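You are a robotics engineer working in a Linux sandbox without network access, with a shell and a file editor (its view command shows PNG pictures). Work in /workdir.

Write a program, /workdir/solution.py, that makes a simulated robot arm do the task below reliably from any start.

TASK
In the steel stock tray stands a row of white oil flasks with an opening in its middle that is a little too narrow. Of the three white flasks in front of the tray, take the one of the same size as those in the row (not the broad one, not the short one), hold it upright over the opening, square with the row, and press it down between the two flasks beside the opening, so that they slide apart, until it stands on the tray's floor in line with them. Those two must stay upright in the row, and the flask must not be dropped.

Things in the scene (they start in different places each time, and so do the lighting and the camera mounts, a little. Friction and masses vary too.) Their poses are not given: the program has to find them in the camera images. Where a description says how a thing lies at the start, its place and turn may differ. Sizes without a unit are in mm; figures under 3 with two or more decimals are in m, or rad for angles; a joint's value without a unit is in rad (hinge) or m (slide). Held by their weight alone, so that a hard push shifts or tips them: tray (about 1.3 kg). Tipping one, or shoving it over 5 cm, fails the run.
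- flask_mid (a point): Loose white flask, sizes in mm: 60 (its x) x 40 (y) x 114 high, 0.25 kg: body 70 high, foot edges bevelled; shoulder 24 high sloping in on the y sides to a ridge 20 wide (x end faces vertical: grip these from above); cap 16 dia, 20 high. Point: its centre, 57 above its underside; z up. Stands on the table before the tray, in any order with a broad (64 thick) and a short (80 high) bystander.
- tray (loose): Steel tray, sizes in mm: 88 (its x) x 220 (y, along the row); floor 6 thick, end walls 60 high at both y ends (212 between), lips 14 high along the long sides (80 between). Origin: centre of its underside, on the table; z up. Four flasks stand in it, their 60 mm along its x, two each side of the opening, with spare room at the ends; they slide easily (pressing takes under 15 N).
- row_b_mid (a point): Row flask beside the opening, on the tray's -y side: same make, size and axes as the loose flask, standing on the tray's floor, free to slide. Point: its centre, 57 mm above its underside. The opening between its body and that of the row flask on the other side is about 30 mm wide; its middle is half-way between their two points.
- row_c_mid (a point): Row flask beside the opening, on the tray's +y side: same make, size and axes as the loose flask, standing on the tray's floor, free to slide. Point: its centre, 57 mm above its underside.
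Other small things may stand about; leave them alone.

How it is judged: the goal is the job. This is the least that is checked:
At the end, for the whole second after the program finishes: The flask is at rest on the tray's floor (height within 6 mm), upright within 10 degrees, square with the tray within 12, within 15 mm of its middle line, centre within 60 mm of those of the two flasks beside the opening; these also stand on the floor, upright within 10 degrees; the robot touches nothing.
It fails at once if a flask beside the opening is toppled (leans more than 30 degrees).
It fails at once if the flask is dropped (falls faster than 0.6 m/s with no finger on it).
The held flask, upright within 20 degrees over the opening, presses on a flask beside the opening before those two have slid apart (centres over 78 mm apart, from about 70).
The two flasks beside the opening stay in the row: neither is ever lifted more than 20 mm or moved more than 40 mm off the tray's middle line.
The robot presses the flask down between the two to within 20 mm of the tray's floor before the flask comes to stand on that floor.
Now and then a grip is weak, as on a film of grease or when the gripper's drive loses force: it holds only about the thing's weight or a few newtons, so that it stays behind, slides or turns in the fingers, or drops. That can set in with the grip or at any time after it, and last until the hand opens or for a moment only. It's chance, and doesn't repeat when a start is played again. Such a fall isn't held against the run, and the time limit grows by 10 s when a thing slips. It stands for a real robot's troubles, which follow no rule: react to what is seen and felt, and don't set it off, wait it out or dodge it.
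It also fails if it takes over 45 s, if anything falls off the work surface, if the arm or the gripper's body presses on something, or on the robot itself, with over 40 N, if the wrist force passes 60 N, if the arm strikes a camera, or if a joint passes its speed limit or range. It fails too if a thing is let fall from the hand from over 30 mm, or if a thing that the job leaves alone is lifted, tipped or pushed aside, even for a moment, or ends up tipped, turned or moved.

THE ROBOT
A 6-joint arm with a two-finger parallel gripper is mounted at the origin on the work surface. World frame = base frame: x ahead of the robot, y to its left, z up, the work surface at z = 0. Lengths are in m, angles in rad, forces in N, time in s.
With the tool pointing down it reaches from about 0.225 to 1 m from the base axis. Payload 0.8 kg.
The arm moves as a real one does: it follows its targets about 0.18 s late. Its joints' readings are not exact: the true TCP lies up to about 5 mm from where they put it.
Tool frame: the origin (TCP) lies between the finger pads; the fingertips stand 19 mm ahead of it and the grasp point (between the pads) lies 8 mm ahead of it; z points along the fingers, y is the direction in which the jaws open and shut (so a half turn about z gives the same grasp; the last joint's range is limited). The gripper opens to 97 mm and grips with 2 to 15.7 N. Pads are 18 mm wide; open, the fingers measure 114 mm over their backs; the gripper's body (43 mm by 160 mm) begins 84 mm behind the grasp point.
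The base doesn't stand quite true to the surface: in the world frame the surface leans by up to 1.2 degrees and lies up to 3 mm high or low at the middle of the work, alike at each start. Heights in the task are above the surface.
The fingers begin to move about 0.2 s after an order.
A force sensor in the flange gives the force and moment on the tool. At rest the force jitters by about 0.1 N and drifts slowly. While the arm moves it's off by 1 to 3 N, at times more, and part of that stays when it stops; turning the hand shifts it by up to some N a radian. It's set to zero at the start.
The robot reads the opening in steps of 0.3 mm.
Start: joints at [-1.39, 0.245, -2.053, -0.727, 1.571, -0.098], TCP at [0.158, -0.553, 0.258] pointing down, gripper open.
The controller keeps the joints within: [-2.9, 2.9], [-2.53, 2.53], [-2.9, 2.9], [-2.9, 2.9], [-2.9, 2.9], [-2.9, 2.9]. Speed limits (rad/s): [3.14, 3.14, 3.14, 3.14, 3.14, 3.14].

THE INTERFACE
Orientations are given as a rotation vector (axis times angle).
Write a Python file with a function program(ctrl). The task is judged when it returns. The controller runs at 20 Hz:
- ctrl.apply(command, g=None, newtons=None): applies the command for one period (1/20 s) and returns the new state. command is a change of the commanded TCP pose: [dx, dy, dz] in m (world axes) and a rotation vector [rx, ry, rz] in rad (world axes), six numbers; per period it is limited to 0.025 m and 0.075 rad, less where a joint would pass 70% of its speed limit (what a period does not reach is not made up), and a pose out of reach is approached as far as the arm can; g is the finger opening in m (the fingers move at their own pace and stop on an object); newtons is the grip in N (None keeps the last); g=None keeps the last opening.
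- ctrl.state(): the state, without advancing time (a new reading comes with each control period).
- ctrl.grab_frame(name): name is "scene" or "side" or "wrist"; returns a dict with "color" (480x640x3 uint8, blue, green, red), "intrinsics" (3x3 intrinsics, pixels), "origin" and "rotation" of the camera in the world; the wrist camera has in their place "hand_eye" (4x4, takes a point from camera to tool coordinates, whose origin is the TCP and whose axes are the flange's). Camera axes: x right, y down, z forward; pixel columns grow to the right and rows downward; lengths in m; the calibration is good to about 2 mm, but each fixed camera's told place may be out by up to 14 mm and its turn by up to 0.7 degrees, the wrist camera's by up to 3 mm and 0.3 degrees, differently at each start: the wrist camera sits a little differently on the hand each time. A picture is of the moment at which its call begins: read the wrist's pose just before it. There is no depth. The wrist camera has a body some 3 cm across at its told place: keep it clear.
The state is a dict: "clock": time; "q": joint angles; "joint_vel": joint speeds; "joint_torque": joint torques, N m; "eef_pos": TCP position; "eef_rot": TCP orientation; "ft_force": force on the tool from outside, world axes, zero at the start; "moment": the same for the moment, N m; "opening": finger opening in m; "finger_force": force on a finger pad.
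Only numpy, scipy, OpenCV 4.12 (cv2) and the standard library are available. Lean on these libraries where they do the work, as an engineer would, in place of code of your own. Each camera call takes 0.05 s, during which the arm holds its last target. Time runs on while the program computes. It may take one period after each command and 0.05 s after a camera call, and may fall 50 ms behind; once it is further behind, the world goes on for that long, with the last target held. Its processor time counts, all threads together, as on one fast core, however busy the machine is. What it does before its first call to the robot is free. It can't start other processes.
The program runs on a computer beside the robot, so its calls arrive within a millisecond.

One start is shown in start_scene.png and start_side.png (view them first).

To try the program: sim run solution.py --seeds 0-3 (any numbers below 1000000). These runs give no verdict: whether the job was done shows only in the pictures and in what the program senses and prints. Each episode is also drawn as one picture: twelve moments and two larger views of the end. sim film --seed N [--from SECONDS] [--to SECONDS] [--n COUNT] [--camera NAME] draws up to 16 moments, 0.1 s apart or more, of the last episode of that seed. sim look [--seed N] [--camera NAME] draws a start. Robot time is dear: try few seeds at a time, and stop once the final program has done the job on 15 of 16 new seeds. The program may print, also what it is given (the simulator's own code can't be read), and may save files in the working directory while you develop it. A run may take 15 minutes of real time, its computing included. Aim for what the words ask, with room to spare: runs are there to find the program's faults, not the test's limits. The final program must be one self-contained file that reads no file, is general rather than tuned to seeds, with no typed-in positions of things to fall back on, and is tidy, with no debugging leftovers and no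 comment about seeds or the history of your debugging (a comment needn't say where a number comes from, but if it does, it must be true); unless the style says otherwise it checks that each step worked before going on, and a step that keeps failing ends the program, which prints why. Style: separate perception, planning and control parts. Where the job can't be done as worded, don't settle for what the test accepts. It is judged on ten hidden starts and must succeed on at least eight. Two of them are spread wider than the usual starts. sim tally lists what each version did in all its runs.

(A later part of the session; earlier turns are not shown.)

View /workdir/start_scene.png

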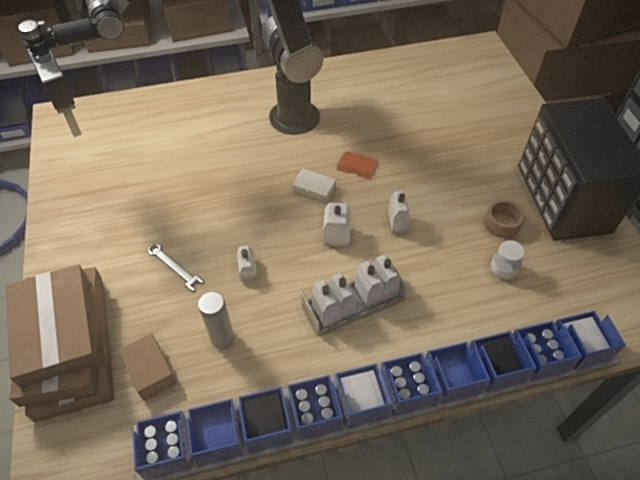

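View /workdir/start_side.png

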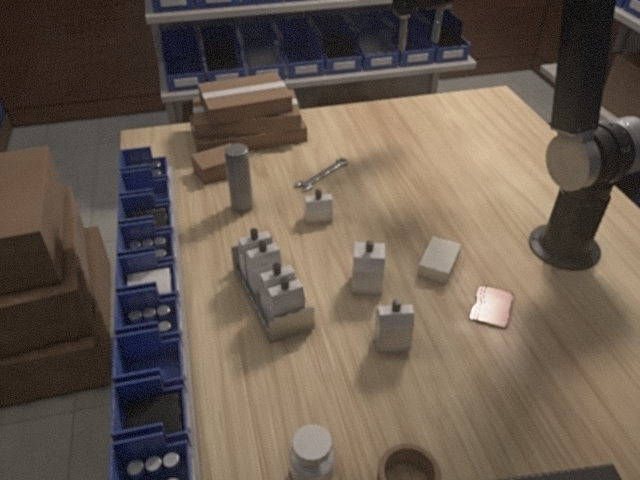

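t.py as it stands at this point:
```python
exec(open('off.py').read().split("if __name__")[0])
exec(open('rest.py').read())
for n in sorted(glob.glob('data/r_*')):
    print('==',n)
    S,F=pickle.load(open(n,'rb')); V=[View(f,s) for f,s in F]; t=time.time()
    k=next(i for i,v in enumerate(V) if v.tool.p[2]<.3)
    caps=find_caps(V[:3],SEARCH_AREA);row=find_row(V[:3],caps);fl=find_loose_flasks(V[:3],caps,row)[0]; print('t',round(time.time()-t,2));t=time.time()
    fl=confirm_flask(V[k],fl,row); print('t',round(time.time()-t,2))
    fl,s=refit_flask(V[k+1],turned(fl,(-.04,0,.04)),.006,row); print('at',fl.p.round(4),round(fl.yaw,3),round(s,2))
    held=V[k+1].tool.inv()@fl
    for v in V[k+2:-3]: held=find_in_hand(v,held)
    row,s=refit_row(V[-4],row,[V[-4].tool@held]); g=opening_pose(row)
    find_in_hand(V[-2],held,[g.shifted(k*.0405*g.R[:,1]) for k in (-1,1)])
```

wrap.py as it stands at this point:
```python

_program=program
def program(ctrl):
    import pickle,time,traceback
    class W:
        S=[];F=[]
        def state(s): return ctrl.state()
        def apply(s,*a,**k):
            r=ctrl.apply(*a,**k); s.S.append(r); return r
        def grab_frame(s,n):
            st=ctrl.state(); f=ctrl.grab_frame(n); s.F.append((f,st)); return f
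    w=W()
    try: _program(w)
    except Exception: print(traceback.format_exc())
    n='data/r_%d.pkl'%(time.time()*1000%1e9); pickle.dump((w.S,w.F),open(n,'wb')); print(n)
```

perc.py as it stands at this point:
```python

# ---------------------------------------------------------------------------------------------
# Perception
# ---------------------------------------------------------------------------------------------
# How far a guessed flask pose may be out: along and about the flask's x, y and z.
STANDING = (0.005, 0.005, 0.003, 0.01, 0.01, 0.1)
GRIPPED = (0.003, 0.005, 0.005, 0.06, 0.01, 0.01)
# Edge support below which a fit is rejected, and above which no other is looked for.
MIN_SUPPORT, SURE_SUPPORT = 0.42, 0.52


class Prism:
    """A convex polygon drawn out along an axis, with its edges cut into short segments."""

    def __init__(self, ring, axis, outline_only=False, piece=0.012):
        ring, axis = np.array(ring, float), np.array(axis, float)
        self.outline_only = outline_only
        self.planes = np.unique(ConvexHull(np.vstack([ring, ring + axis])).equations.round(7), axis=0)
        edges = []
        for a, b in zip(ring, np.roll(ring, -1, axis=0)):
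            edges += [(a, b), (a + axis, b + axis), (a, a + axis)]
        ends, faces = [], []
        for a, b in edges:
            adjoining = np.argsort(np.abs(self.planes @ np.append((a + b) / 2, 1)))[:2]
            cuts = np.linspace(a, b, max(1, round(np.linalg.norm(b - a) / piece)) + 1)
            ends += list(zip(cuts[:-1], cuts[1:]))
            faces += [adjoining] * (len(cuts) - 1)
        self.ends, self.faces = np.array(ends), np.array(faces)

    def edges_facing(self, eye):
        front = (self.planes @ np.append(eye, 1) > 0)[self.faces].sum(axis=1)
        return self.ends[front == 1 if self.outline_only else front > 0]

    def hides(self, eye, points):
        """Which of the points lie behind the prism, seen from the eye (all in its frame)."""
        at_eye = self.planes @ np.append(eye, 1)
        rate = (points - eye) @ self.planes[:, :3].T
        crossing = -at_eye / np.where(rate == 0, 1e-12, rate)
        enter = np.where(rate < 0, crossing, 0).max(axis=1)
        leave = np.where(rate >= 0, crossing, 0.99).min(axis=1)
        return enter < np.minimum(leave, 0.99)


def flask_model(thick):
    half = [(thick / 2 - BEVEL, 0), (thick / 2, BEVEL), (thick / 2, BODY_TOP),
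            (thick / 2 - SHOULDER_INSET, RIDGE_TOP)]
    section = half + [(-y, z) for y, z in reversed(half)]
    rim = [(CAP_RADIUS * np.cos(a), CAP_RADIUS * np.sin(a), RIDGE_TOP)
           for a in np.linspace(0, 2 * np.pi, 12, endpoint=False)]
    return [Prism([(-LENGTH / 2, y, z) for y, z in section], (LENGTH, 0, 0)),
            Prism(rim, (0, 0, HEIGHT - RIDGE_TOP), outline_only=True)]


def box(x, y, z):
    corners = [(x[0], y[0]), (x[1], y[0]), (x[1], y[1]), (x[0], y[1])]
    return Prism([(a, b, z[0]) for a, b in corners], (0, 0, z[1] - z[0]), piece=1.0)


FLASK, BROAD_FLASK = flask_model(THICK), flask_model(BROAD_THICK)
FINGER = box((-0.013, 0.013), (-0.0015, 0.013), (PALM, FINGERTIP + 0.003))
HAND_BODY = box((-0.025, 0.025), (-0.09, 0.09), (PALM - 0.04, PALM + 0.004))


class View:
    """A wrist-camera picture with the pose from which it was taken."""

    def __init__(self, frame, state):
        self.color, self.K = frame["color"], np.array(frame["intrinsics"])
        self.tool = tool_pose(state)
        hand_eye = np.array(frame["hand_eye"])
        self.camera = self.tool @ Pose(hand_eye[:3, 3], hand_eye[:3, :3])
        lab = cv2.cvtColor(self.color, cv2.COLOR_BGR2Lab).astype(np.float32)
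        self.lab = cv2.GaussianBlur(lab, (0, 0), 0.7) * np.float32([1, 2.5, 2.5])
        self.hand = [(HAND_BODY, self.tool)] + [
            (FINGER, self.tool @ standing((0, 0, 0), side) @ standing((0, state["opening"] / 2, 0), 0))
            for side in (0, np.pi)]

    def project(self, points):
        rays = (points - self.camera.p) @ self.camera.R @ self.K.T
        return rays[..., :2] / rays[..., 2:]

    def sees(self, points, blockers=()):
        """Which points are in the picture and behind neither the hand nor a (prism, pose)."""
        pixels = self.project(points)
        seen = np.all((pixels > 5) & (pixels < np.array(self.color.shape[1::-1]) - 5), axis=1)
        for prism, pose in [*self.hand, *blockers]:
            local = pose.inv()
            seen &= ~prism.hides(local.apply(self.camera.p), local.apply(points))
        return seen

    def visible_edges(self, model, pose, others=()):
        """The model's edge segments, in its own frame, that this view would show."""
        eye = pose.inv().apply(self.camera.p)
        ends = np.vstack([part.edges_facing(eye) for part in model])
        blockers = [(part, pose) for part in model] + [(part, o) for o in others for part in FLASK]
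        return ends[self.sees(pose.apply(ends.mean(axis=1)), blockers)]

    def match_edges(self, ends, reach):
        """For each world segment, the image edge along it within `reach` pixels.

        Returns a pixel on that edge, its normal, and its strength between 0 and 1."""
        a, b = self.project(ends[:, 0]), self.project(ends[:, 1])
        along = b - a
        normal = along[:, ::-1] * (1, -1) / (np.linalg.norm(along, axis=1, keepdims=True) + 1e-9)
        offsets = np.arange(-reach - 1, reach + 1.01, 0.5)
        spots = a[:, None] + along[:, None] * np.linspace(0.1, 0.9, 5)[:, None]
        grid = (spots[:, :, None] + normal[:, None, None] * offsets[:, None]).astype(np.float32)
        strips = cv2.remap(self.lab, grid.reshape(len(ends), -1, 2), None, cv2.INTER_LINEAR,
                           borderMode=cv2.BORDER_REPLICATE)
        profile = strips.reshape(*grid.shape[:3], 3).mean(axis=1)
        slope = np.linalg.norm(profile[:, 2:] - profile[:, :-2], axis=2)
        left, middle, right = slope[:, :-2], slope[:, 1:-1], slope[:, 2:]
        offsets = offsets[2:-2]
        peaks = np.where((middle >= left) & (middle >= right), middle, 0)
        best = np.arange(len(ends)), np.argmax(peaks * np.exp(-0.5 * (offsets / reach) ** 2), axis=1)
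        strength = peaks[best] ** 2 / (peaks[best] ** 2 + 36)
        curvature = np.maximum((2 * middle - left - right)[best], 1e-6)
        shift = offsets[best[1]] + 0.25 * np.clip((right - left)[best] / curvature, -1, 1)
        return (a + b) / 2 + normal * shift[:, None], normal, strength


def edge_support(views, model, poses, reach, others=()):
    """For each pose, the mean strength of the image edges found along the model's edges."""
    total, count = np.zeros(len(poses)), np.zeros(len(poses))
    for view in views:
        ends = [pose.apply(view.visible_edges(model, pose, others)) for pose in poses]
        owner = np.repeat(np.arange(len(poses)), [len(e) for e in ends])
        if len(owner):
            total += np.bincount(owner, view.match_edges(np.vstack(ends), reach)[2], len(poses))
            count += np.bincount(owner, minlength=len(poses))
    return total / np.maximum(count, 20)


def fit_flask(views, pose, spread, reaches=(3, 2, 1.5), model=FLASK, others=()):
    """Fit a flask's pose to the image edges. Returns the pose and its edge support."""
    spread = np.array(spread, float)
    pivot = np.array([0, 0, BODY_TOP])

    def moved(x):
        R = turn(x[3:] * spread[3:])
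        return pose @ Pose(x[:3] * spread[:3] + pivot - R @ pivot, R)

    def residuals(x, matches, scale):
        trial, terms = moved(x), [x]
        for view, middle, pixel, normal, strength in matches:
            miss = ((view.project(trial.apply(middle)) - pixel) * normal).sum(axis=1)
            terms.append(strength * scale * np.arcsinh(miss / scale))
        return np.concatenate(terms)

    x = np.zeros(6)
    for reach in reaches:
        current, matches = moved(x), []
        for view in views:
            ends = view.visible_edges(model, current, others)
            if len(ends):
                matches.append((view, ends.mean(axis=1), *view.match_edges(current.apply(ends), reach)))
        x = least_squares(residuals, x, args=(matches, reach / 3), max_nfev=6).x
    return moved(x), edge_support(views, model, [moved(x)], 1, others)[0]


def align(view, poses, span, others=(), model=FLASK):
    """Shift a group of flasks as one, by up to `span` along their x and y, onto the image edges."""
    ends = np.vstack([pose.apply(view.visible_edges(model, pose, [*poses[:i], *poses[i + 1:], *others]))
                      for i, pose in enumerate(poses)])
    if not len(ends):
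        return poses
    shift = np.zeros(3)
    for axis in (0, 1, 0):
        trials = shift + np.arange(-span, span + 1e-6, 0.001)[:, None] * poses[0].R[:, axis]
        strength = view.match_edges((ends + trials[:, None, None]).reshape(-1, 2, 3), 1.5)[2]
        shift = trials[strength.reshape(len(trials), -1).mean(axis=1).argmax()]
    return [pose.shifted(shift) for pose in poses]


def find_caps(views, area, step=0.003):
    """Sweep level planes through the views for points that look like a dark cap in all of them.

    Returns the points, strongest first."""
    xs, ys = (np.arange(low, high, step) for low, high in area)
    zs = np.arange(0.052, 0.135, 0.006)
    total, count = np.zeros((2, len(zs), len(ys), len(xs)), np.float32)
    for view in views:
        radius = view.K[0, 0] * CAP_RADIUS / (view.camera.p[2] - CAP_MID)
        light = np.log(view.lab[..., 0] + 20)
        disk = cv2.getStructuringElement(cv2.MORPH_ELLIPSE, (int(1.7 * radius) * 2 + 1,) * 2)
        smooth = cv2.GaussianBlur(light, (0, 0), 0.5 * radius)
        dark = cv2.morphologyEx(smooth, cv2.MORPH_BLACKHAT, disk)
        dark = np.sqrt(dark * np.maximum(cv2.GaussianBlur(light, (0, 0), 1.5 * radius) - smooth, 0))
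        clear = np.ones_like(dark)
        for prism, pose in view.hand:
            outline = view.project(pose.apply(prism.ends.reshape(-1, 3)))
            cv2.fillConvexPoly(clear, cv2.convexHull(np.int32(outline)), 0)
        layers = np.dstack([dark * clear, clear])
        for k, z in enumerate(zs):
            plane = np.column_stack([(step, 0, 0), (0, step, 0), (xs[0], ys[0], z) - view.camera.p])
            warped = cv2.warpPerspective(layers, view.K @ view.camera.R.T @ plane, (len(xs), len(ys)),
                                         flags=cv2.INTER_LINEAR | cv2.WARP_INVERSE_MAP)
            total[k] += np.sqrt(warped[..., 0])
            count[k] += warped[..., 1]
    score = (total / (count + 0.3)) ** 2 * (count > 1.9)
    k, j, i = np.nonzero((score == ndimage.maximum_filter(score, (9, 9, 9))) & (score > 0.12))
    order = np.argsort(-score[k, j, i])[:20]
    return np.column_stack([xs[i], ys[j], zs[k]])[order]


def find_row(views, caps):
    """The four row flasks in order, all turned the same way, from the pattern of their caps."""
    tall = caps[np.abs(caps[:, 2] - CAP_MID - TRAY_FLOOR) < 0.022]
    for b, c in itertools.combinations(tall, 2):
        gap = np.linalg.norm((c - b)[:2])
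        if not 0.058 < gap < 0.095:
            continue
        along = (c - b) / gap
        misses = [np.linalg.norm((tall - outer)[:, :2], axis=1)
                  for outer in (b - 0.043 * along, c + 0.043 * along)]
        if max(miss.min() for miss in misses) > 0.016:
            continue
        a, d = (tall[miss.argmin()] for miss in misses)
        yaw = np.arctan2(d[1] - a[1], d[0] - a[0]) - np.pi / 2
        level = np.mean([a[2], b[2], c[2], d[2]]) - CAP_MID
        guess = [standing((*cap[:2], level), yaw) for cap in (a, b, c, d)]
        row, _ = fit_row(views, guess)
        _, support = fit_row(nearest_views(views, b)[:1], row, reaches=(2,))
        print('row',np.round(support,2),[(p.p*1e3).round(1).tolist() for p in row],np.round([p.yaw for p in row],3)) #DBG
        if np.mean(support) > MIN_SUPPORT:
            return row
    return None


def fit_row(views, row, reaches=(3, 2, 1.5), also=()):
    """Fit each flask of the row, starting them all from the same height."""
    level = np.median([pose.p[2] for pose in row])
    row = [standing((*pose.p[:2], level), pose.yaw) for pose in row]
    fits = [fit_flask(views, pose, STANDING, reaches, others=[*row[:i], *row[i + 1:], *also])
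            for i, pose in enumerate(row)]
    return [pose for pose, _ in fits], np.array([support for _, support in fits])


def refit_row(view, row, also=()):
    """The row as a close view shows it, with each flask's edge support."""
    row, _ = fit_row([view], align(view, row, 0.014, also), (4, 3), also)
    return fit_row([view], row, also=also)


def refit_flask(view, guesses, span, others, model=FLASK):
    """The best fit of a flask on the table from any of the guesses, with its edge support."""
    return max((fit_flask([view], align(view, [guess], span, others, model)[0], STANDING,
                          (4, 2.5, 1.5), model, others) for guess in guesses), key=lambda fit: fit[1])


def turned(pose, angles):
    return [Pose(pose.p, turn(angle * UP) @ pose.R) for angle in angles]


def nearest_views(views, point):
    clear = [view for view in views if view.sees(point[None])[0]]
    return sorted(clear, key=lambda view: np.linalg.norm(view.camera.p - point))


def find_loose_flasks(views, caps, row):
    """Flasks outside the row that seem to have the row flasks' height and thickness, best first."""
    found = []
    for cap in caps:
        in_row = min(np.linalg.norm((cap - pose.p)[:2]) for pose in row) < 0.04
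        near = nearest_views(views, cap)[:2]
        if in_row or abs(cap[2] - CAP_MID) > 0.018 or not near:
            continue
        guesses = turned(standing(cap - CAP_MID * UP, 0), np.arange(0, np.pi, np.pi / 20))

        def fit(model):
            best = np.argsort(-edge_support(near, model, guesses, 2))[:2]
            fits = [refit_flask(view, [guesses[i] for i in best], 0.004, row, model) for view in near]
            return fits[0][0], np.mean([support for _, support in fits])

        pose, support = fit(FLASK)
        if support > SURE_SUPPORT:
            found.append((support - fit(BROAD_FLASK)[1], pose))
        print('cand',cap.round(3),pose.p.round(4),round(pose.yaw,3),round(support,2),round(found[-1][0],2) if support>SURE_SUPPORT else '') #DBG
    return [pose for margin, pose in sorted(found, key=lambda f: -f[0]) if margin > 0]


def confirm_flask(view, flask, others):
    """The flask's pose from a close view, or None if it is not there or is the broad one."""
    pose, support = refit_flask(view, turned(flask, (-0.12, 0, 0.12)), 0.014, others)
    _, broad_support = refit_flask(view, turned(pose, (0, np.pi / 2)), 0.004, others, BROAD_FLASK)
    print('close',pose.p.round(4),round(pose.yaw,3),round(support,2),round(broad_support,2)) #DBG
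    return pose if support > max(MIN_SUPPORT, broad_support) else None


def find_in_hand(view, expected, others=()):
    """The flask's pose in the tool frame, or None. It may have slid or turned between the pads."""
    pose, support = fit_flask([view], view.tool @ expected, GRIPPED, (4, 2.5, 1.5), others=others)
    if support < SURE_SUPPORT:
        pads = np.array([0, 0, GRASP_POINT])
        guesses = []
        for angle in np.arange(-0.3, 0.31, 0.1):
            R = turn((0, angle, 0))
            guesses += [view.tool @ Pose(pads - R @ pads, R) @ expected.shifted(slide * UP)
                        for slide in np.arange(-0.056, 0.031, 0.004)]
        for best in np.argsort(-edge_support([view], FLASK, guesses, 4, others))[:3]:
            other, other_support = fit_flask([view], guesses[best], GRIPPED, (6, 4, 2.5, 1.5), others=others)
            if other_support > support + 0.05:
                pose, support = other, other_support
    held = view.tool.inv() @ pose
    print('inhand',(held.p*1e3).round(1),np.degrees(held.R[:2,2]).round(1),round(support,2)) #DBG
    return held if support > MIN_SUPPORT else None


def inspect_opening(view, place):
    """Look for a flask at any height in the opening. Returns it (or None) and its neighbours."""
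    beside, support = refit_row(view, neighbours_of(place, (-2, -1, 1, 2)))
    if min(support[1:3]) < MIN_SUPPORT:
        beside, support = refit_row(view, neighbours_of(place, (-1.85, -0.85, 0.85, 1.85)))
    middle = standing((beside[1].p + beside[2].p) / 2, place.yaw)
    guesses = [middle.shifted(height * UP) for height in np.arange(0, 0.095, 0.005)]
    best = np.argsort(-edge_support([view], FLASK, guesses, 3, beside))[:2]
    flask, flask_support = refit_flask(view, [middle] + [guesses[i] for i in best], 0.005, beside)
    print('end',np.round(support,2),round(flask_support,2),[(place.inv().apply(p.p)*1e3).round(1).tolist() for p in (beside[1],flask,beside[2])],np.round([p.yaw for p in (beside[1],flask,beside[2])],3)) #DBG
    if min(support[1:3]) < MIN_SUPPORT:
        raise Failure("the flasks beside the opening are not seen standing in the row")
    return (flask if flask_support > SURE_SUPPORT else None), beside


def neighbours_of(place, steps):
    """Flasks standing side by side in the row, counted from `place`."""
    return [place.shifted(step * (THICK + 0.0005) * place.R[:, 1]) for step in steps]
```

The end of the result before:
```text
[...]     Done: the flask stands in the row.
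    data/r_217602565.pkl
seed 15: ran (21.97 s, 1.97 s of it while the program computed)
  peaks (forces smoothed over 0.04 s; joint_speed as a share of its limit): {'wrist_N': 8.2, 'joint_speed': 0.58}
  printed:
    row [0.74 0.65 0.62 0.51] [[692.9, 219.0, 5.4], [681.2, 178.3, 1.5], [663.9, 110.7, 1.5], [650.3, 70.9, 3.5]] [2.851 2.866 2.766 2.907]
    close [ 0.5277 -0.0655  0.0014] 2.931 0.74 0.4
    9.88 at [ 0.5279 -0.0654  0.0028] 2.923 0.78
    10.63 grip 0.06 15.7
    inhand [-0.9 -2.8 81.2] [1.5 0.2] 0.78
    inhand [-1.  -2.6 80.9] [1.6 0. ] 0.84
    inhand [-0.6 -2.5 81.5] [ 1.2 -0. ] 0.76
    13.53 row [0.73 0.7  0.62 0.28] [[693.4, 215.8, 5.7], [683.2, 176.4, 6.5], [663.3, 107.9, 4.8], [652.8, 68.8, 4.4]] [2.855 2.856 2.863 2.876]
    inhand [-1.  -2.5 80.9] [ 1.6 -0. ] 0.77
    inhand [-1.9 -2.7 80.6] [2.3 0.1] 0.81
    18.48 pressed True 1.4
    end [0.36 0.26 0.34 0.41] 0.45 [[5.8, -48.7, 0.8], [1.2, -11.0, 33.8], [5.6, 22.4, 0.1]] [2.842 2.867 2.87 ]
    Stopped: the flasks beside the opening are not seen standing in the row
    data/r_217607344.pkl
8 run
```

```bash
cd /workdir; cat > t.py <<'E'
exec(open('off.py').read().split("if __name__")[0])
exec(open('rest.py').read())
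o=[]
for n in ('data/r_217555685.pkl','data/r_217555390.pkl'):
    print('==',n)
    S,F=pickle.load(open(n,'rb')); V=[View(f,s) for f,s in F]; t=time.time()
    caps=find_caps(V[:3],SEARCH_AREA);print(caps.round(3));row=find_row(V[:3],caps);fl=find_loose_flasks(V[:3],caps,row)
    o.append(np.hstack([v.color for v in V[:3]]))
o.append(np.hstack([pickle.load(open('data/r_%d.pkl'%n,'rb'))[1][-1][0]['color'] for n in (217551785,217607344,217591807)]))
cv2.imwrite('m.png',np.vstack(o))
E
python3 t.py
```

View /workdir/m.png

```text
== data/r_217555685.pkl
[[ 0.4   -0.017  0.106]
 [ 0.808  0.034  0.076]
 [ 0.466  0.202  0.07 ]
 [ 0.82  -0.17   0.058]
 [ 0.799 -0.146  0.088]
 [ 0.799 -0.107  0.088]
 [ 0.82  -0.137  0.058]
 [ 0.544 -0.041  0.118]
 [ 0.526  0.067  0.106]
 [ 0.826  0.484  0.052]
 [ 0.526  0.535  0.058]
 [ 0.52   0.109  0.106]
 [ 0.541 -0.002  0.1  ]
 [ 0.469  0.538  0.052]
 [ 0.355  0.538  0.052]
 [ 0.412  0.538  0.052]
 [ 0.82   0.316  0.058]
 [ 0.796  0.073  0.094]
 [ 0.82   0.058  0.058]
 [ 0.472  0.166  0.118]]
row [0.79 0.76 0.8  0.83] [[519.1, 107.7, 8.0], [524.9, 68.0, 7.6], [538.8, -0.9, 7.1], [543.7, -41.5, 7.5]] [-2.986 -2.98  -2.987 -2.986]
cand [ 0.4   -0.017  0.106] [ 0.3995 -0.0191  0.0026] 0.621 0.45 
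cand [ 0.799 -0.146  0.088] [ 0.7989 -0.1484 -0.016 ] 1.099 0.34 
cand [ 0.799 -0.107  0.088] [ 0.8037 -0.1072 -0.0161] 1.526 0.32 
cand [0.796 0.073 0.094] [ 0.7941  0.0702 -0.0102] 0.835 0.33 
cand [0.472 0.166 0.118] [0.4764 0.1682 0.0141] 2.721 0.35 
== data/r_217555390.pkl
[[ 0.694 -0.149  0.112]
 [ 0.691 -0.107  0.118]
 [ 0.817 -0.11   0.064]
 [ 0.67  -0.002  0.112]
 [ 0.82  -0.158  0.058]
 [ 0.472  0.04   0.106]
 [ 0.676 -0.041  0.118]
 [ 0.826  0.484  0.052]
 [ 0.706 -0.17   0.076]
 [ 0.4   -0.182  0.07 ]
 [ 0.361  0.529  0.064]
 [ 0.481  0.196  0.106]
 [ 0.787  0.097  0.106]
 [ 0.817  0.079  0.064]
 [ 0.694 -0.068  0.064]
 [ 0.82   0.037  0.058]
 [ 0.412  0.538  0.052]
 [ 0.526  0.523  0.07 ]
 [ 0.469  0.538  0.052]
 [ 0.778 -0.071  0.118]]
row [0.71 0.64 0.72 0.39] [[695.4, -147.3, 7.5], [691.4, -107.3, 8.0], [677.6, -39.3, 11.8], [669.1, -2.6, 15.5]] [0.159 0.169 0.163 0.162]
cand [0.472 0.04  0.106] [0.4709 0.0418 0.0019] -0.032 0.49 
cand [0.481 0.196 0.106] [0.4771 0.1968 0.0015] 0.755 0.51 
cand [0.787 0.097 0.106] [0.784  0.092  0.0021] 1.765 0.28 
cand [ 0.778 -0.071  0.118] [ 0.7873 -0.0712  0.0147] 2.365 0.27
```

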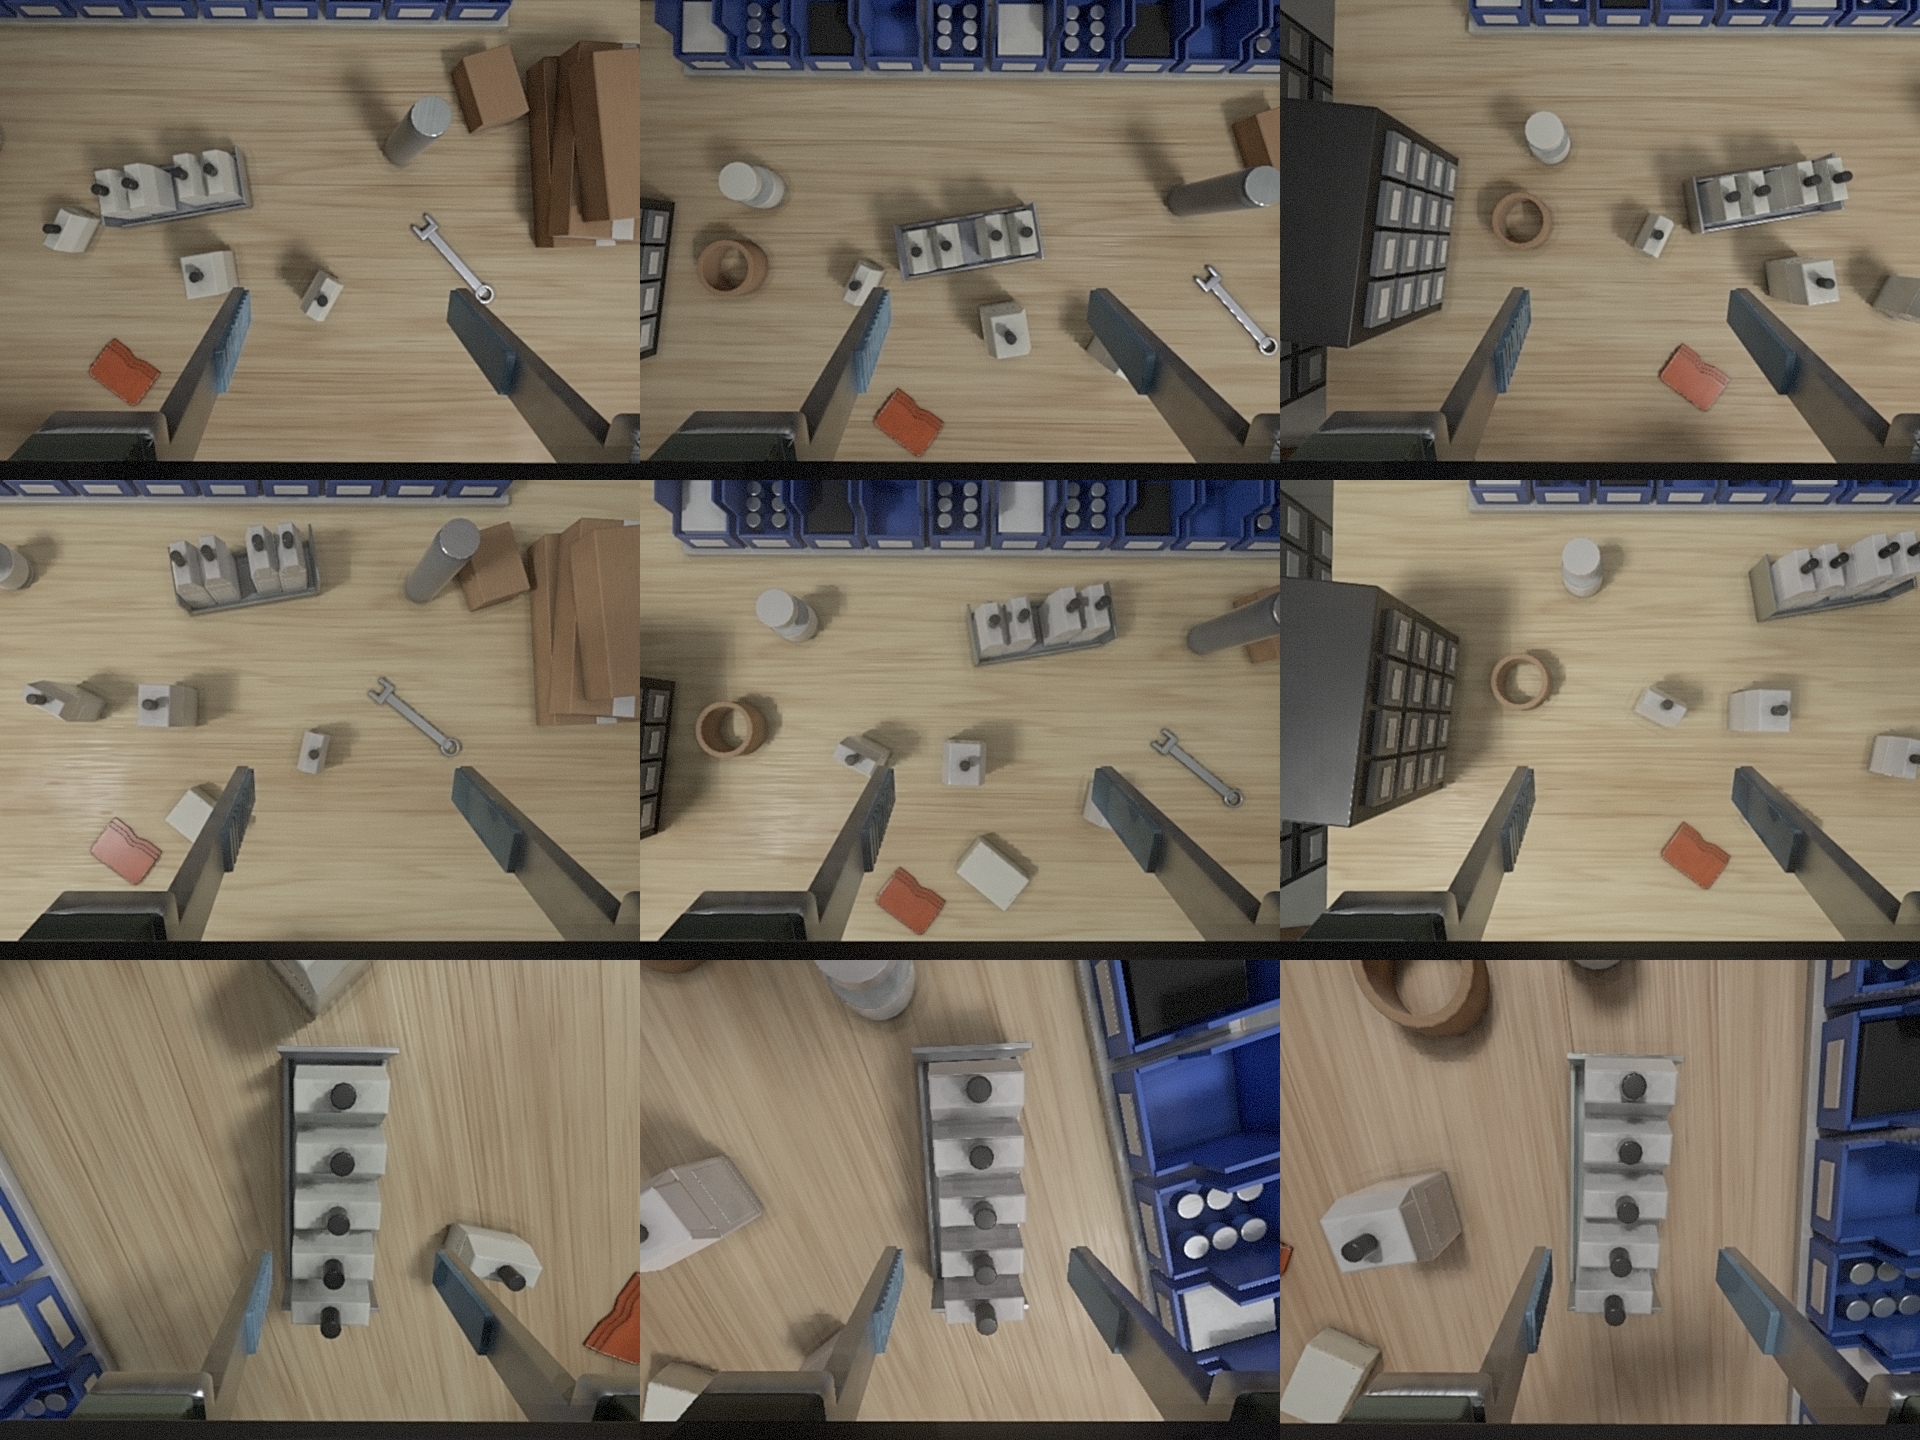

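```bash
cd /workdir; python3 - <<'E'
s=open('perc.py').read()
s=s.replace('''        light = np.log(view.lab[..., 0] + 20)
''','''        light = view.lab[..., 0] / np.median(view.lab[::8, ::8, 0])
''').replace("(score > 0.12))","(score > 0.08))").replace("[:20]","[:30]")
s=s.replace('''        if support > SURE_SUPPORT:
            found''','''        if support > MIN_SUPPORT:
            found''').replace("if support>SURE_SUPPORT else ''","if support>MIN_SUPPORT else ''").replace("if margin > 0]","if margin > 0.1]")
s=s.replace("    return np.column_stack([xs[i]","    print('caps',np.round(score[k,j,i][order],2)) #DBG\n    return np.column_stack([xs[i]")
a=s.index("def align"); b=s.index("def find_caps")
s=s[:a]+'''def align(view, poses, span, others=(), model=FLASK):
    """Shift a group of flasks as one, by up to `span` along their x and y, onto the picture.

    The edges place them finely; their dark caps keep them from settling on a neighbour's edges."""
    ends = np.vstack([pose.apply(view.visible_edges(model, pose, [*poses[:i], *poses[i + 1:], *others]))
                      for i, pose in enumerate(poses)])
    if not len(ends):
        return poses
    spots = CAP_RADIUS * 0.6 * np.array([(1, 0, 0), (-1, 0, 0), (0, 1, 0), (0, -1, 0)]) + CAP_MID * UP
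    caps = np.vstack([pose.apply(spots) for pose in poses])
    caps = caps[view.sees(caps, [(part, pose) for pose in others for part in FLASK])]
    shift = np.zeros(3)
    for axis in (0, 1, 0):
        trials = shift + np.arange(-span, span + 1e-6, 0.001)[:, None] * poses[0].R[:, axis]
        strength = view.match_edges((ends + trials[:, None, None]).reshape(-1, 2, 3), 1.5)[2]
        score = strength.reshape(len(trials), -1).mean(axis=1)
        if len(caps):
            light = view.sample(view.project(caps + trials[:, None]))[..., 0].mean(axis=1)
            score -= 0.5 * light / light.max()
        shift = trials[score.argmax()]
    return [pose.shifted(shift) for pose in poses]


'''+s[b:]
s=s.replace('''        grid = (spots[:, :, None] + normal[:, None, None] * offsets[:, None]).astype(np.float32)
        strips = cv2.remap(self.lab, grid.reshape(len(ends), -1, 2), None, cv2.INTER_LINEAR,
                           borderMode=cv2.BORDER_REPLICATE)
        profile = strips.reshape(*grid.shape[:3], 3).mean(axis=1)
''','''        profile = self.sample(spots[:, :, None] + normal[:, None, None] * offsets[:, None]).mean(axis=1)
''').replace('''    def sees(self''','''    def sample(self, pixels):
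        grid = pixels.reshape(len(pixels), -1, 2).astype(np.float32)
        values = cv2.remap(self.lab, grid, None, cv2.INTER_LINEAR, borderMode=cv2.BORDER_REPLICATE)
        return values.reshape(*pixels.shape[:-1], 3)

    def sees(self''')
a=s.index("def inspect_opening"); b=s.index("def neighbours_of")
s=s[:a]+'''def inspect_opening(view, place):
    """Look for a flask at any height in the opening. Returns it (or None) and the row's own four."""
    full, full_support = refit_row(view, neighbours_of(place, (-2, -1, 0, 1, 2)))
    row, support = full[:2] + full[3:], np.delete(full_support, 2)
    if min(full_support[1:4]) < SURE_SUPPORT:
        gapped, gapped_support = refit_row(view, neighbours_of(place, (-1.87, -0.87, 0.87, 1.87)))
        if gapped_support.mean() > support.mean():
            row, support = gapped, gapped_support
    middle = standing((row[1].p + row[2].p) / 2, place.yaw)
    guesses = [middle.shifted(height * UP) for height in np.arange(0, 0.095, 0.005)]
    best = np.argsort(-edge_support([view], FLASK, guesses, 3, row))[:2]
    flask, flask_support = refit_flask(view, [middle] + [guesses[i] for i in best], 0.005, row)
    print('end',np.round(support,2),round(flask_support,2),[(place.inv().apply(p.p)*1e3).round(1).tolist() for p in (row[1],flask,row[2])],np.round([p.yaw for p in (row[1],flask,row[2])],3)) #DBG
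    if max(support[1:3]) < MIN_SUPPORT:
        raise Failure("the flasks beside the opening are not seen standing in the row")
    if flask_support < SURE_SUPPORT:
        return None, row
    return flask, row


'''+s[b:]
open('perc.py','w').write(s)
E
cat > t.py <<'E'
exec(open('off.py').read().split("if __name__")[0])
exec(open('rest.py').read())
import builtins
rng=np.random.default_rng(0)
for n in sorted(glob.glob('data/r_*'))[1:]:
    print('==',n)
    S,F=pickle.load(open(n,'rb')); V=[View(f,s) for f,s in F]; t=time.time()
    k=next(i for i,v in enumerate(V) if v.tool.p[2]<.3)
    caps=find_caps(V[:3],SEARCH_AREA);row=find_row(V[:3],caps);fl=find_loose_flasks(V[:3],caps,row)
    held=find_in_hand(V[-4],Pose(np.array([0,0,.082]),turn((np.pi,0,0))@turn(UP*np.pi/2)))
    E=[]
    r0,s=refit_row(V[-4],row,[V[-4].tool@held]); g=opening_pose(r0)
    for i in range(6):
        d=rng.uniform(-1,1,3)*[.009,.009,.004]
        r,s=refit_row(V[-4],[p.shifted(d+rng.normal(size=3)*.001) for p in r0],[V[-4].tool@held]); E.append(opening_pose(r).p-g.p)
    print('maxerr',(np.abs(E).max(0)*1e3).round(1))
    for p in (g,opening_pose(row)): f,b=inspect_opening(V[-1],p); print(f and is_seated(f,b))
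E
python3 t.py
```

```text
== data/r_217049450.pkl
caps [0.34 0.3  0.3  0.28 0.26 0.25 0.24 0.22 0.22 0.21 0.21 0.19 0.18 0.17
 0.17 0.17 0.17 0.17 0.17 0.17 0.16 0.16 0.16 0.16 0.16 0.16 0.15 0.15
 0.15 0.15]
row [0.82 0.71 0.7  0.75] [[555.1, 41.9, 10.8], [568.5, 2.3, 10.9], [584.0, -65.4, 14.4], [595.1, -104.1, 10.9]] [-2.876 -2.882 -2.853 -2.868]
cand [0.448 0.037 0.112] [0.4456 0.0369 0.0076] 0.096 0.51 -0.22
cand [0.52  0.334 0.094] [ 0.5174  0.3332 -0.0093] 0.359 0.74 0.29
cand [ 0.544 -0.056  0.118] [ 0.5448 -0.06    0.0141] 1.488 0.3 
inhand [-0.8 -1.9 81.1] [0.7 0.1] 0.76
maxerr [0.1 0.  1.1]
end [0.73 0.66 0.82 0.83] 0.81 [[1.6, -41.1, -1.7], [1.6, -1.7, -2.3], [-0.6, 38.2, -1.9]] [-2.914 -2.914 -2.916]
True
end [0.73 0.68 0.83 0.83] 0.81 [[1.7, -36.2, -4.4], [2.4, 3.2, -5.2], [0.9, 43.3, -4.8]] [-2.916 -2.913 -2.922]
True
== data/r_217234098.pkl
caps [0.42 0.41 0.39 0.38 0.37 0.36 0.31 0.31 0.26 0.25 0.22 0.19 0.19 0.19
 0.19 0.19 0.19 0.18 0.17 0.17 0.17 0.17 0.17 0.16 0.16 0.16 0.16 0.15
 0.15 0.15]
row [0.73 0.79 0.76 0.78] [[688.1, -9.3, 10.3], [686.6, 33.8, 8.5], [683.3, 101.6, 11.3], [681.2, 143.4, 7.9]] [0.066 0.032 0.071 0.056]
cand [0.436 0.232 0.106] [0.4327 0.2326 0.0021] 0.385 0.68 -0.13
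cand [0.526 0.028 0.106] [0.526  0.0287 0.0013] 2.487 0.76 0.24
cand [0.796 0.376 0.094] [ 0.7989  0.3731 -0.0105] 0.863 0.36 
cand [0.562 0.487 0.112] [0.5617 0.4903 0.0082] -0.014 0.32 
inhand [-1.1  0.2 86.2] [1.3 0. ] 0.74
maxerr [0.1 0.  1.1]
end [0.89 0.86 0.74 0.77] 0.73 [[-0.7, -38.8, -2.0], [0.5, 1.7, -2.1], [0.1, 41.1, -1.7]] [0.065 0.058 0.043]
True
end [0.88 0.86 0.74 0.77] 0.73 [[3.1, -40.0, -3.1], [4.8, 0.5, -3.3], [4.7, 39.9, -2.9]] [0.061 0.058 0.044]
True
== data/r_217234913.pkl
caps [0.36 0.34 0.3  0.3  0.28 0.28 0.28 0.26 0.26 0.25 0.23 0.22 0.22 0.21
 0.2  0.19 0.18 0.18 0.18 0.17 0.17 0.17 0.17 0.16 0.16 0.16 0.16 0.16
 0.16 0.15]
row [0.73 0.67 0.78 0.74] [[681.1, 185.4, 7.9], [667.5, 147.8, 6.2], [648.0, 79.6, 6.8], [636.7, 41.5, 5.0]] [2.874 2.868 2.892 2.89 ]
cand [0.442 0.055 0.106] [0.4396 0.0538 0.0013] 0.832 0.49 -0.25
cand [ 0.424 -0.044  0.106] [ 0.4247 -0.0439  0.001 ] 2.556 0.64 0.22
cand [0.355 0.004 0.088] [ 0.3574 -0.0033 -0.0159] 1.59 0.28 
cand [0.787 0.442 0.088] [ 0.7884  0.4407 -0.0148] 1.572 0.29 
inhand [-1.8  0.5 82.6] [1.5 0.1] 0.81
maxerr [0.1 0.1 2.5]
end [0.23 0.63 0.8  0.87] 0.66 [[-2.4, -43.0, -0.7], [-0.3, -1.9, -2.6], [-0.2, 37.3, -1.6]] [2.917 2.893 2.896]
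True
end [0.26 0.62 0.8  0.87] 0.65 [[-2.7, -43.2, -0.5], [-0.7, -2.1, -2.4], [-0.9, 37.2, -1.6]] [2.918 2.895 2.896]
True
== data/r_217235439.pkl
caps [0.41 0.35 0.35 0.33 0.33 0.3  0.3  0.27 0.26 0.26 0.22 0.2  0.19 0.18
 0.18 0.18 0.18 0.17 0.17 0.17 0.17 0.16 0.16 0.16 0.15 0.15 0.15 0.15
 0.15 0.15]
row [0.78 0.71 0.71 0.67] [[663.2, 44.7, 9.2], [651.5, 3.0, 4.2], [634.1, -63.6, 6.2], [624.4, -104.9, 8.3]] [2.904 2.839 2.938 2.897]
cand [0.457 0.139 0.1  ] [ 0.4529  0.1381 -0.0043] -0.112 0.55 -0.2
cand [0.502 0.013 0.106] [0.5022 0.0154 0.0006] 1.455 0.69 0.31
cand [0.796 0.373 0.088] [ 0.7927  0.375  -0.0165] 2.379 0.36 
cand [ 0.799 -0.11   0.088] [ 0.8032 -0.1071 -0.0162] 2.668 0.35 
inhand [-0.7  0.6 83.9] [-0.1  0. ] 0.66
maxerr [0.1 0.  0.9]
end [0.77 0.71 0.84 0.86] 0.75 [[2.0, -41.5, -0.1], [-0.7, -2.6, 2.0], [0.1, 38.4, -0.1]] [2.878 2.895 2.886]
True
end [0.77 0.71 0.84 0.86] 0.75 [[-3.4, -42.0, 0.5], [-6.3, -3.1, 2.7], [-5.6, 37.9, 0.6]] [2.879 2.895 2.886]
True
== data/r_217240416.pkl
caps [0.38 0.35 0.33 0.33 0.32 0.32 0.32 0.3  0.28 0.27 0.27 0.24 0.23 0.23
 0.22 0.22 0.22 0.22 0.21 0.2  0.2  0.2  0.19 0.19 0.19 0.19 0.18 0.18
 0.18 0.17]
row [0.77 0.73 0.73 0.81] [[680.9, -24.8, 6.8], [686.2, 13.0, 8.0], [697.2, 84.3, 8.6], [698.4, 124.6, 8.8]] [-0.12  -0.06  -0.13  -0.133]
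cand [ 0.466 -0.221  0.112] [ 0.4657 -0.2198  0.0092] 2.126 0.51 -0.31
cand [0.409 0.22  0.106] [0.4045 0.2226 0.0018] 0.797 0.7 0.29
cand [0.787 0.097 0.106] [0.7865 0.0984 0.0023] 2.496 0.27 
cand [0.796 0.37  0.094] [ 0.7952  0.3717 -0.0101] 1.591 0.35 
cand [ 0.778 -0.068  0.118] [ 0.7818 -0.0701  0.0145] 2.493 0.27 
inhand [-1.6  1.2 82.5] [ 0.9 -0.4] 0.77
maxerr [0.  0.  1.5]
end [0.8  0.59 0.9  0.88] 0.85 [[2.4, -41.4, -0.6], [1.5, -2.4, 2.1], [0.1, 39.3, -1.2]] [-0.133 -0.15  -0.145]
True
end [0.85 0.7  0.89 0.86] 0.85 [[-3.2, -41.2, -3.7], [-2.5, -2.8, -1.3], [-1.9, 38.7, -4.2]] [-0.145 -0.142 -0.145]
True
== data/r_217264897.pkl
caps [0.39 0.37 0.35 0.35 0.35 0.34 0.32 0.29 0.27 0.23 0.23 0.18 0.17 0.17
 0.17 0.17 0.17 0.17 0.17 0.17 0.16 0.16 0.16 0.16 0.16 0.16 0.16 0.15
 0.15 0.15]
row [0.76 0.7  0.66 0.73] [[642.3, 32.0, 6.8], [649.8, 71.1, 5.1], [665.1, 140.4, 5.8], [674.6, 178.5, 0.5]] [-0.164 -0.156 -0.162 -0.171]
cand [ 0.511 -0.248  0.112] [ 0.5125 -0.2486  0.0067] 2.569 0.71 0.28
cand [0.778 0.358 0.112] [0.778  0.3574 0.0075] 1.13 0.36 
cand [0.775 0.109 0.112] [0.7712 0.109  0.0083] 1.68 0.33 
cand [0.418 0.508 0.088] [ 0.4171  0.5122 -0.0158] 2.554 0.39 
inhand [-1.3 -0.9 82.4] [1.5 0.1] 0.77
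maxerr [0.1 0.1 0.7]
end [0.83 0.84 0.78 0.75] 0.73 [[-0.8, -39.1, -0.6], [1.0, 1.1, -1.0], [0.5, 40.3, -0.7]] [-0.161 -0.163 -0.169]
True
end [0.85 0.81 0.8  0.73] 0.71 [[2.5, -40.2, 0.1], [4.7, 0.2, 1.5], [4.7, 38.9, -0.3]] [-0.166 -0.168 -0.168]
True
== data/r_217265830.pkl
caps [0.37 0.36 0.32 0.31 0.31 0.3  0.29 0.27 0.26 0.23 0.22 0.21 0.2  0.2
 0.2  0.19 0.19 0.18 0.18 0.18 0.18 0.17 0.17 0.17 0.17 0.17 0.16 0.16
 0.16 0.16]
row [0.79 0.73 0.75 0.77] [[614.2, -116.1, 7.5], [620.0, -76.7, 7.3], [626.4, -7.4, 9.0], [626.7, 33.4, 8.3]] [-0.069 -0.068 -0.076 -0.065]
cand [0.49  0.007 0.106] [0.4877 0.0065 0.0011] 0.238 0.52 -0.2
cand [ 0.535 -0.32   0.118] [ 0.5359 -0.3198  0.0117] 1.638 0.73 0.27
cand [0.355 0.004 0.088] [ 0.3562  0.0037 -0.0159] 1.709 0.3 
cand [0.769 0.418 0.112] [0.7673 0.4173 0.0075] 1.451 0.26 
cand [0.562 0.487 0.112] [0.5651 0.4942 0.0079] 1.561 0.25 
inhand [-1.  -0.  80.7] [1.8 0.4] 0.66
maxerr [2.1 0.3 1. ]
end [0.85 0.77 0.64 0.75] 0.69 [[-0.5, -39.5, -0.7], [0.7, 0.7, -1.8], [-0.0, 40.8, -1.5]] [-0.08  -0.086 -0.062]
True
end [0.85 0.77 0.64 0.74] 0.69 [[3.4, -40.3, -0.7], [5.0, -0.1, -1.7], [4.6, 40.0, -1.4]] [-0.079 -0.087 -0.063]
True
== data/r_217546444.pkl
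caps [0.45 0.37 0.37 0.35 0.34 0.33 0.33 0.31 0.27 0.26 0.25 0.22 0.22 0.21
 0.21 0.2  0.2  0.2  0.19 0.19 0.17 0.17 0.17 0.17 0.16 0.16 0.16 0.16
 0.16 0.16]
row [0.8  0.83 0.79 0.79] [[614.7, 114.1, 4.4], [610.9, 72.9, 7.9], [595.5, 3.1, 7.3], [584.5, -34.9, 5.5]] [2.97  2.935 2.916 2.949]
cand [0.445 0.208 0.112] [0.4404 0.2076 0.0081] -0.047 0.5 -0.14
cand [ 0.493 -0.143  0.1  ] [ 0.497  -0.1435 -0.0037] 0.251 0.75 0.31
cand [0.574 0.112 0.118] [0.5774 0.1145 0.0139] 1.854 0.38 
cand [ 0.487 -0.122  0.118] [ 0.4939 -0.1236  0.0137] 3.08 0.46 0.07
cand [0.793 0.376 0.088] [ 0.8001  0.3748 -0.0155] 0.573 0.37 
cand [0.421 0.505 0.088] [ 0.4184  0.5082 -0.0155] 2.22 0.3 
cand [0.559 0.487 0.112] [0.5602 0.486  0.0075] 0.096 0.28 
inhand [-1.6 -2.2 84.6] [1.1 0.3] 0.79
maxerr [0.  0.  0.8]
end [0.88 0.9  0.75 0.8 ] 0.88 [[-0.6, -39.3, -1.2], [-0.9, 0.4, -2.2], [-1.2, 39.9, -1.4]] [2.913 2.924 2.93 ]
True
end [0.88 0.9  0.75 0.8 ] 0.88 [[-2.7, -37.3, -2.7], [-2.8, 2.3, -3.8], [-2.9, 41.8, -2.9]] [2.912 2.923 2.931]
True
== data/r_217551785.pkl
caps [0.41 0.37 0.33 0.33 0.32 0.32 0.32 0.31 0.27 0.26 0.26 0.24 0.24 0.23
 0.23 0.22 0.21 0.21 0.21 0.21 0.2  0.2  0.18 0.18 0.17 0.17 0.17 0.16
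 0.16 0.16]
row [0.69 0.52 0.49 0.81] [[488.1, -179.8, 5.8], [496.5, -137.1, 0.6], [517.5, -72.6, 6.3], [534.9, -34.4, 7.4]] [-0.255 -0.182 -0.286 -0.3  ]
cand [ 0.475 -0.293  0.094] [ 0.4764 -0.2941 -0.0099] 0.46 0.46 -0.25
cand [0.421 0.076 0.106] [0.4196 0.0752 0.0014] 0.887 0.66 0.23
cand [ 0.799 -0.146  0.088] [ 0.7998 -0.1412 -0.0167] 0.972 0.33 
cand [0.799 0.037 0.088] [ 0.7991  0.0361 -0.0162] 2.939 0.29 
cand [ 0.796 -0.104  0.094] [ 0.802 -0.104 -0.009] 1.148 0.4 
cand [ 0.778 -0.047  0.118] [ 0.7762 -0.0451  0.0138] 1.461 0.32 
cand [0.772 0.418 0.106] [0.7708 0.4148 0.0017] 1.563 0.27 
cand [ 0.529 -0.17   0.088] [ 0.5306 -0.1676 -0.016 ] 0.947 0.37 
inhand [-0.9  1.9 82.3] [ 0.6 -0.6] 0.69
maxerr [0.  0.  0.9]
end [0.79 0.59 0.85 0.86] 0.76 [[0.1, -40.2, 0.2], [1.3, -1.7, 2.2], [3.2, 39.6, -0.3]] [-0.296 -0.297 -0.289]
True
end [0.35 0.4  0.82 0.86] 0.83 [[6.4, -34.9, 1.7], [5.0, 1.3, 4.5], [9.0, 42.6, 1.8]] [-0.266 -0.296 -0.286]
True
== data/r_217555390.pkl
caps [0.27 0.26 0.26 0.26 0.25 0.24 0.23 0.23 0.2  0.2  0.19 0.18 0.18 0.17
 0.17 0.16 0.15 0.15 0.15 0.15 0.15 0.14 0.14 0.14 0.14 0.14 0.14 0.13
 0.13 0.13]
row [0.71 0.66 0.7  0.41] [[695.2, -147.3, 6.7], [691.7, -107.3, 5.6], [678.6, -39.4, 12.5], [669.4, -3.0, 11.2]] [0.16  0.171 0.154 0.163]
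cand [0.472 0.04  0.106] [0.4709 0.0418 0.0019] -0.032 0.5 -0.18
cand [0.481 0.196 0.106] [0.4769 0.1969 0.0016] 0.758 0.51 0.12
cand [0.787 0.097 0.106] [0.7875 0.0982 0.0018] 1.492 0.25 
cand [ 0.778 -0.071  0.118] [ 0.7771 -0.0781  0.0142] 2.31 0.27 
cand [ 0.4   -0.155  0.1  ] [ 0.3992 -0.1536 -0.004 ] 1.131 0.29 
inhand [-0.7  1.9 80.6] [ 0.9 -0.3] 0.73
maxerr [0.  0.  0.6]
end [0.73 0.72 0.84 0.78] 0.72 [[2.5, -40.6, -1.0], [1.4, -0.9, -0.6], [0.1, 38.9, 0.1]] [0.162 0.144 0.156]
True
end [0.72 0.73 0.84 0.78] 0.73 [[1.4, -39.0, -2.4], [0.5, -0.7, 0.7], [-0.8, 40.3, -1.5]] [0.159 0.141 0.156]
True
== data/r_217555685.pkl
caps [0.41 0.35 0.32 0.3  0.28 0.28 0.24 0.24 0.23 0.23 0.23 0.23 0.22 0.22
 0.21 0.21 0.21 0.19 0.19 0.19 0.18 0.18 0.18 0.17 0.17 0.17 0.17 0.17
 0.17 0.17]
row [0.79 0.76 0.8  0.83] [[519.1, 107.7, 8.0], [524.9, 68.0, 7.6], [538.8, -0.9, 7.1], [543.7, -41.5, 7.5]] [-2.986 -2.98  -2.987 -2.986]
cand [ 0.4   -0.017  0.106] [ 0.3995 -0.0191  0.0026] 0.621 0.46 -0.3
cand [ 0.799 -0.146  0.088] [ 0.7992 -0.146  -0.0165] 0.981 0.3 
cand [0.472 0.166 0.118] [0.4764 0.1682 0.0141] 2.721 0.35 
cand [ 0.799 -0.107  0.088] [ 0.7989 -0.1015 -0.0171] 1.014 0.32 
cand [0.796 0.07  0.094] [ 0.7983  0.0706 -0.0103] 0.822 0.32 
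inhand [-0.4 -0.5 81.8] [ 0.8 -0.2] 0.77
maxerr [0.1 0.  1.4]
end [0.79 0.7  0.88 0.92] 0.8 [[2.1, -41.2, 1.4], [-1.0, 0.4, -1.1], [-0.1, 40.5, -1.2]] [-2.95  -2.968 -2.974]
True
end [0.79 0.72 0.88 0.92] 0.8 [[-0.8, -38.0, 1.6], [-4.2, 3.5, -0.3], [-3.7, 43.6, -0.1]] [-2.955 -2.969 -2.974]
True
== data/r_217584527.pkl
caps [0.39 0.34 0.33 0.32 0.31 0.29 0.29 0.27 0.24 0.24 0.22 0.21 0.21 0.21
 0.2  0.2  0.2  0.2  0.2  0.19 0.19 0.19 0.19 0.18 0.17 0.17 0.17 0.17
 0.17 0.17]
row [0.67 0.7  0.74 0.75] [[674.8, 183.5, 9.1], [667.3, 144.5, 12.3], [650.3, 75.7, 10.8], [641.0, 36.6, 9.9]] [2.943 2.969 2.941 2.949]
cand [ 0.478 -0.146  0.1  ] [ 0.4837 -0.1472 -0.0038] 0.394 0.56 -0.11
cand [0.487 0.148 0.106] [0.4871 0.15   0.0017] 1.012 0.56 0.14
cand [0.397 0.229 0.088] [ 0.3953  0.2282 -0.0174] 0.408 0.55 0.21
cand [0.565 0.493 0.106] [0.5683 0.4983 0.0024] 1.127 0.24 
cand [0.787 0.1   0.106] [0.7906 0.0946 0.0025] 1.776 0.24 
inhand [-0.9  0.3 82.8] [ 0.3 -0.1] 0.76
maxerr [0.3 0.3 1.7]
end [0.85 0.77 0.61 0.76] 0.76 [[-1.5, -39.4, -2.2], [-1.4, 1.3, -2.1], [-0.4, 40.5, -1.2]] [2.919 2.916 2.91 ]
True
end [0.85 0.76 0.65 0.44] 0.76 [[-4.9, -37.7, -4.6], [-3.7, 2.4, -5.2], [-1.7, 42.0, -3.5]] [2.92  2.919 2.891]
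True
== data/r_217591807.pkl
caps [0.35 0.34 0.31 0.3  0.3  0.29 0.27 0.27 0.27 0.24 0.23 0.23 0.22 0.21
 0.2  0.19 0.19 0.18 0.18 0.18 0.18 0.18 0.18 0.18 0.17 0.17 0.17 0.17
 0.16 0.16]
row [0.77 0.5  0.65 0.64] [[640.8, 255.1, 1.2], [634.9, 214.6, 0.5], [621.7, 145.2, 6.8], [613.1, 107.2, 6.3]] [2.996 3.021 2.965 3.035]
cand [0.439 0.172 0.106] [0.4354 0.1745 0.0018] 0.101 0.59 -0.08
cand [ 0.445 -0.074  0.106] [ 0.4488 -0.0752  0.0018] 2.422 0.62 0.25
cand [0.787 0.097 0.106] [0.7853 0.0927 0.0021] 1.629 0.28 
cand [0.796 0.37  0.094] [ 0.7988  0.3687 -0.0108] 1.233 0.32 
cand [ 0.778 -0.074  0.118] [ 0.7759 -0.0643  0.0141] 2.334 0.3 
cand [ 0.421 -0.137  0.094] [ 0.4204 -0.1366 -0.0099] 0.475 0.29 
inhand [-0.5  1.4 82.9] [0.7 0.3] 0.67
maxerr [0.4 0.2 3.3]
end [0.68 0.64 0.75 0.86] 0.72 [[-0.9, -40.3, -0.9], [-1.2, -0.3, -0.5], [1.6, 39.2, 0.5]] [2.992 2.998 2.987]
True
end [0.67 0.65 0.76 0.86] 0.7 [[-3.2, -44.8, 0.8], [-3.5, -4.8, 1.5], [-0.9, 35.0, 2.3]] [2.992 2.998 2.988]
True
== data/r_217602565.pkl
caps [0.31 0.29 0.29 0.29 0.28 0.27 0.26 0.21 0.2  0.19 0.19 0.19 0.18 0.18
 0.17 0.17 0.17 0.16 0.15 0.15 0.14 0.14 0.14 0.14 0.13 0.13 0.13 0.13
 0.13 0.13]
row [0.77 0.74 0.45 0.77] [[622.1, 74.1, 5.6], [630.7, 34.4, 6.0], [645.4, -34.8, 5.1], [658.8, -74.7, 2.5]] [-2.94  -2.949 -2.902 -2.91 ]
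cand [ 0.478 -0.188  0.112] [ 0.4798 -0.1891  0.0083] 0.569 0.64 -0.13
cand [0.364 0.274 0.112] [0.3633 0.2731 0.0064] 2.22 0.68 0.3
cand [0.562 0.487 0.112] [0.5652 0.4938 0.0084] 1.111 0.23 
inhand [-3.1  0.3 83.1] [1.8 0.3] 0.78
maxerr [0.1 0.1 1.9]
end [0.71 0.67 0.85 0.81] 0.77 [[1.3, -42.0, -0.2], [-1.2, -1.7, -0.8], [-0.0, 38.3, -0.4]] [-2.922 -2.937 -2.94 ]
True
end [0.69 0.67 0.87 0.8 ] 0.77 [[-6.2, -39.1, 1.5], [-8.4, 1.3, 0.9], [-6.9, 41.4, 1.1]] [-2.923 -2.936 -2.939]
True
== data/r_217607344.pkl
caps [0.32 0.31 0.31 0.29 0.29 0.28 0.25 0.24 0.19 0.18 0.18 0.17 0.17 0.17
 0.17 0.17 0.17 0.16 0.16 0.16 0.16 0.16 0.15 0.15 0.15 0.14 0.14 0.14
 0.14 0.13]
row [0.74 0.65 0.62 0.51] [[692.9, 219.0, 5.4], [681.2, 178.3, 1.5], [663.9, 110.7, 1.5], [650.3, 70.9, 3.5]] [2.851 2.866 2.766 2.907]
cand [0.439 0.211 0.112] [0.4346 0.2092 0.0085] 1.423 0.45 -0.27
cand [ 0.526 -0.056  0.106] [ 0.5275 -0.0594  0.0013] 2.93 0.72 0.3
cand [ 0.796 -0.134  0.094] [ 0.8002 -0.1376 -0.0101] 1.748 0.36 
inhand [-0.6 -2.5 81.6] [ 1.1 -0. ] 0.76
maxerr [0.1 0.  1.4]
end [0.84 0.65 0.85 0.81] 0.81 [[1.2, -42.7, 1.2], [-0.5, -2.3, 1.1], [0.3, 37.9, 0.8]] [2.864 2.864 2.864]
True
end [0.74 0.61 0.85 0.82] 0.81 [[1.7, -40.6, 4.6], [-1.8, -0.2, 4.9], [-2.7, 40.2, 4.2]] [2.864 2.864 2.865]
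True
```

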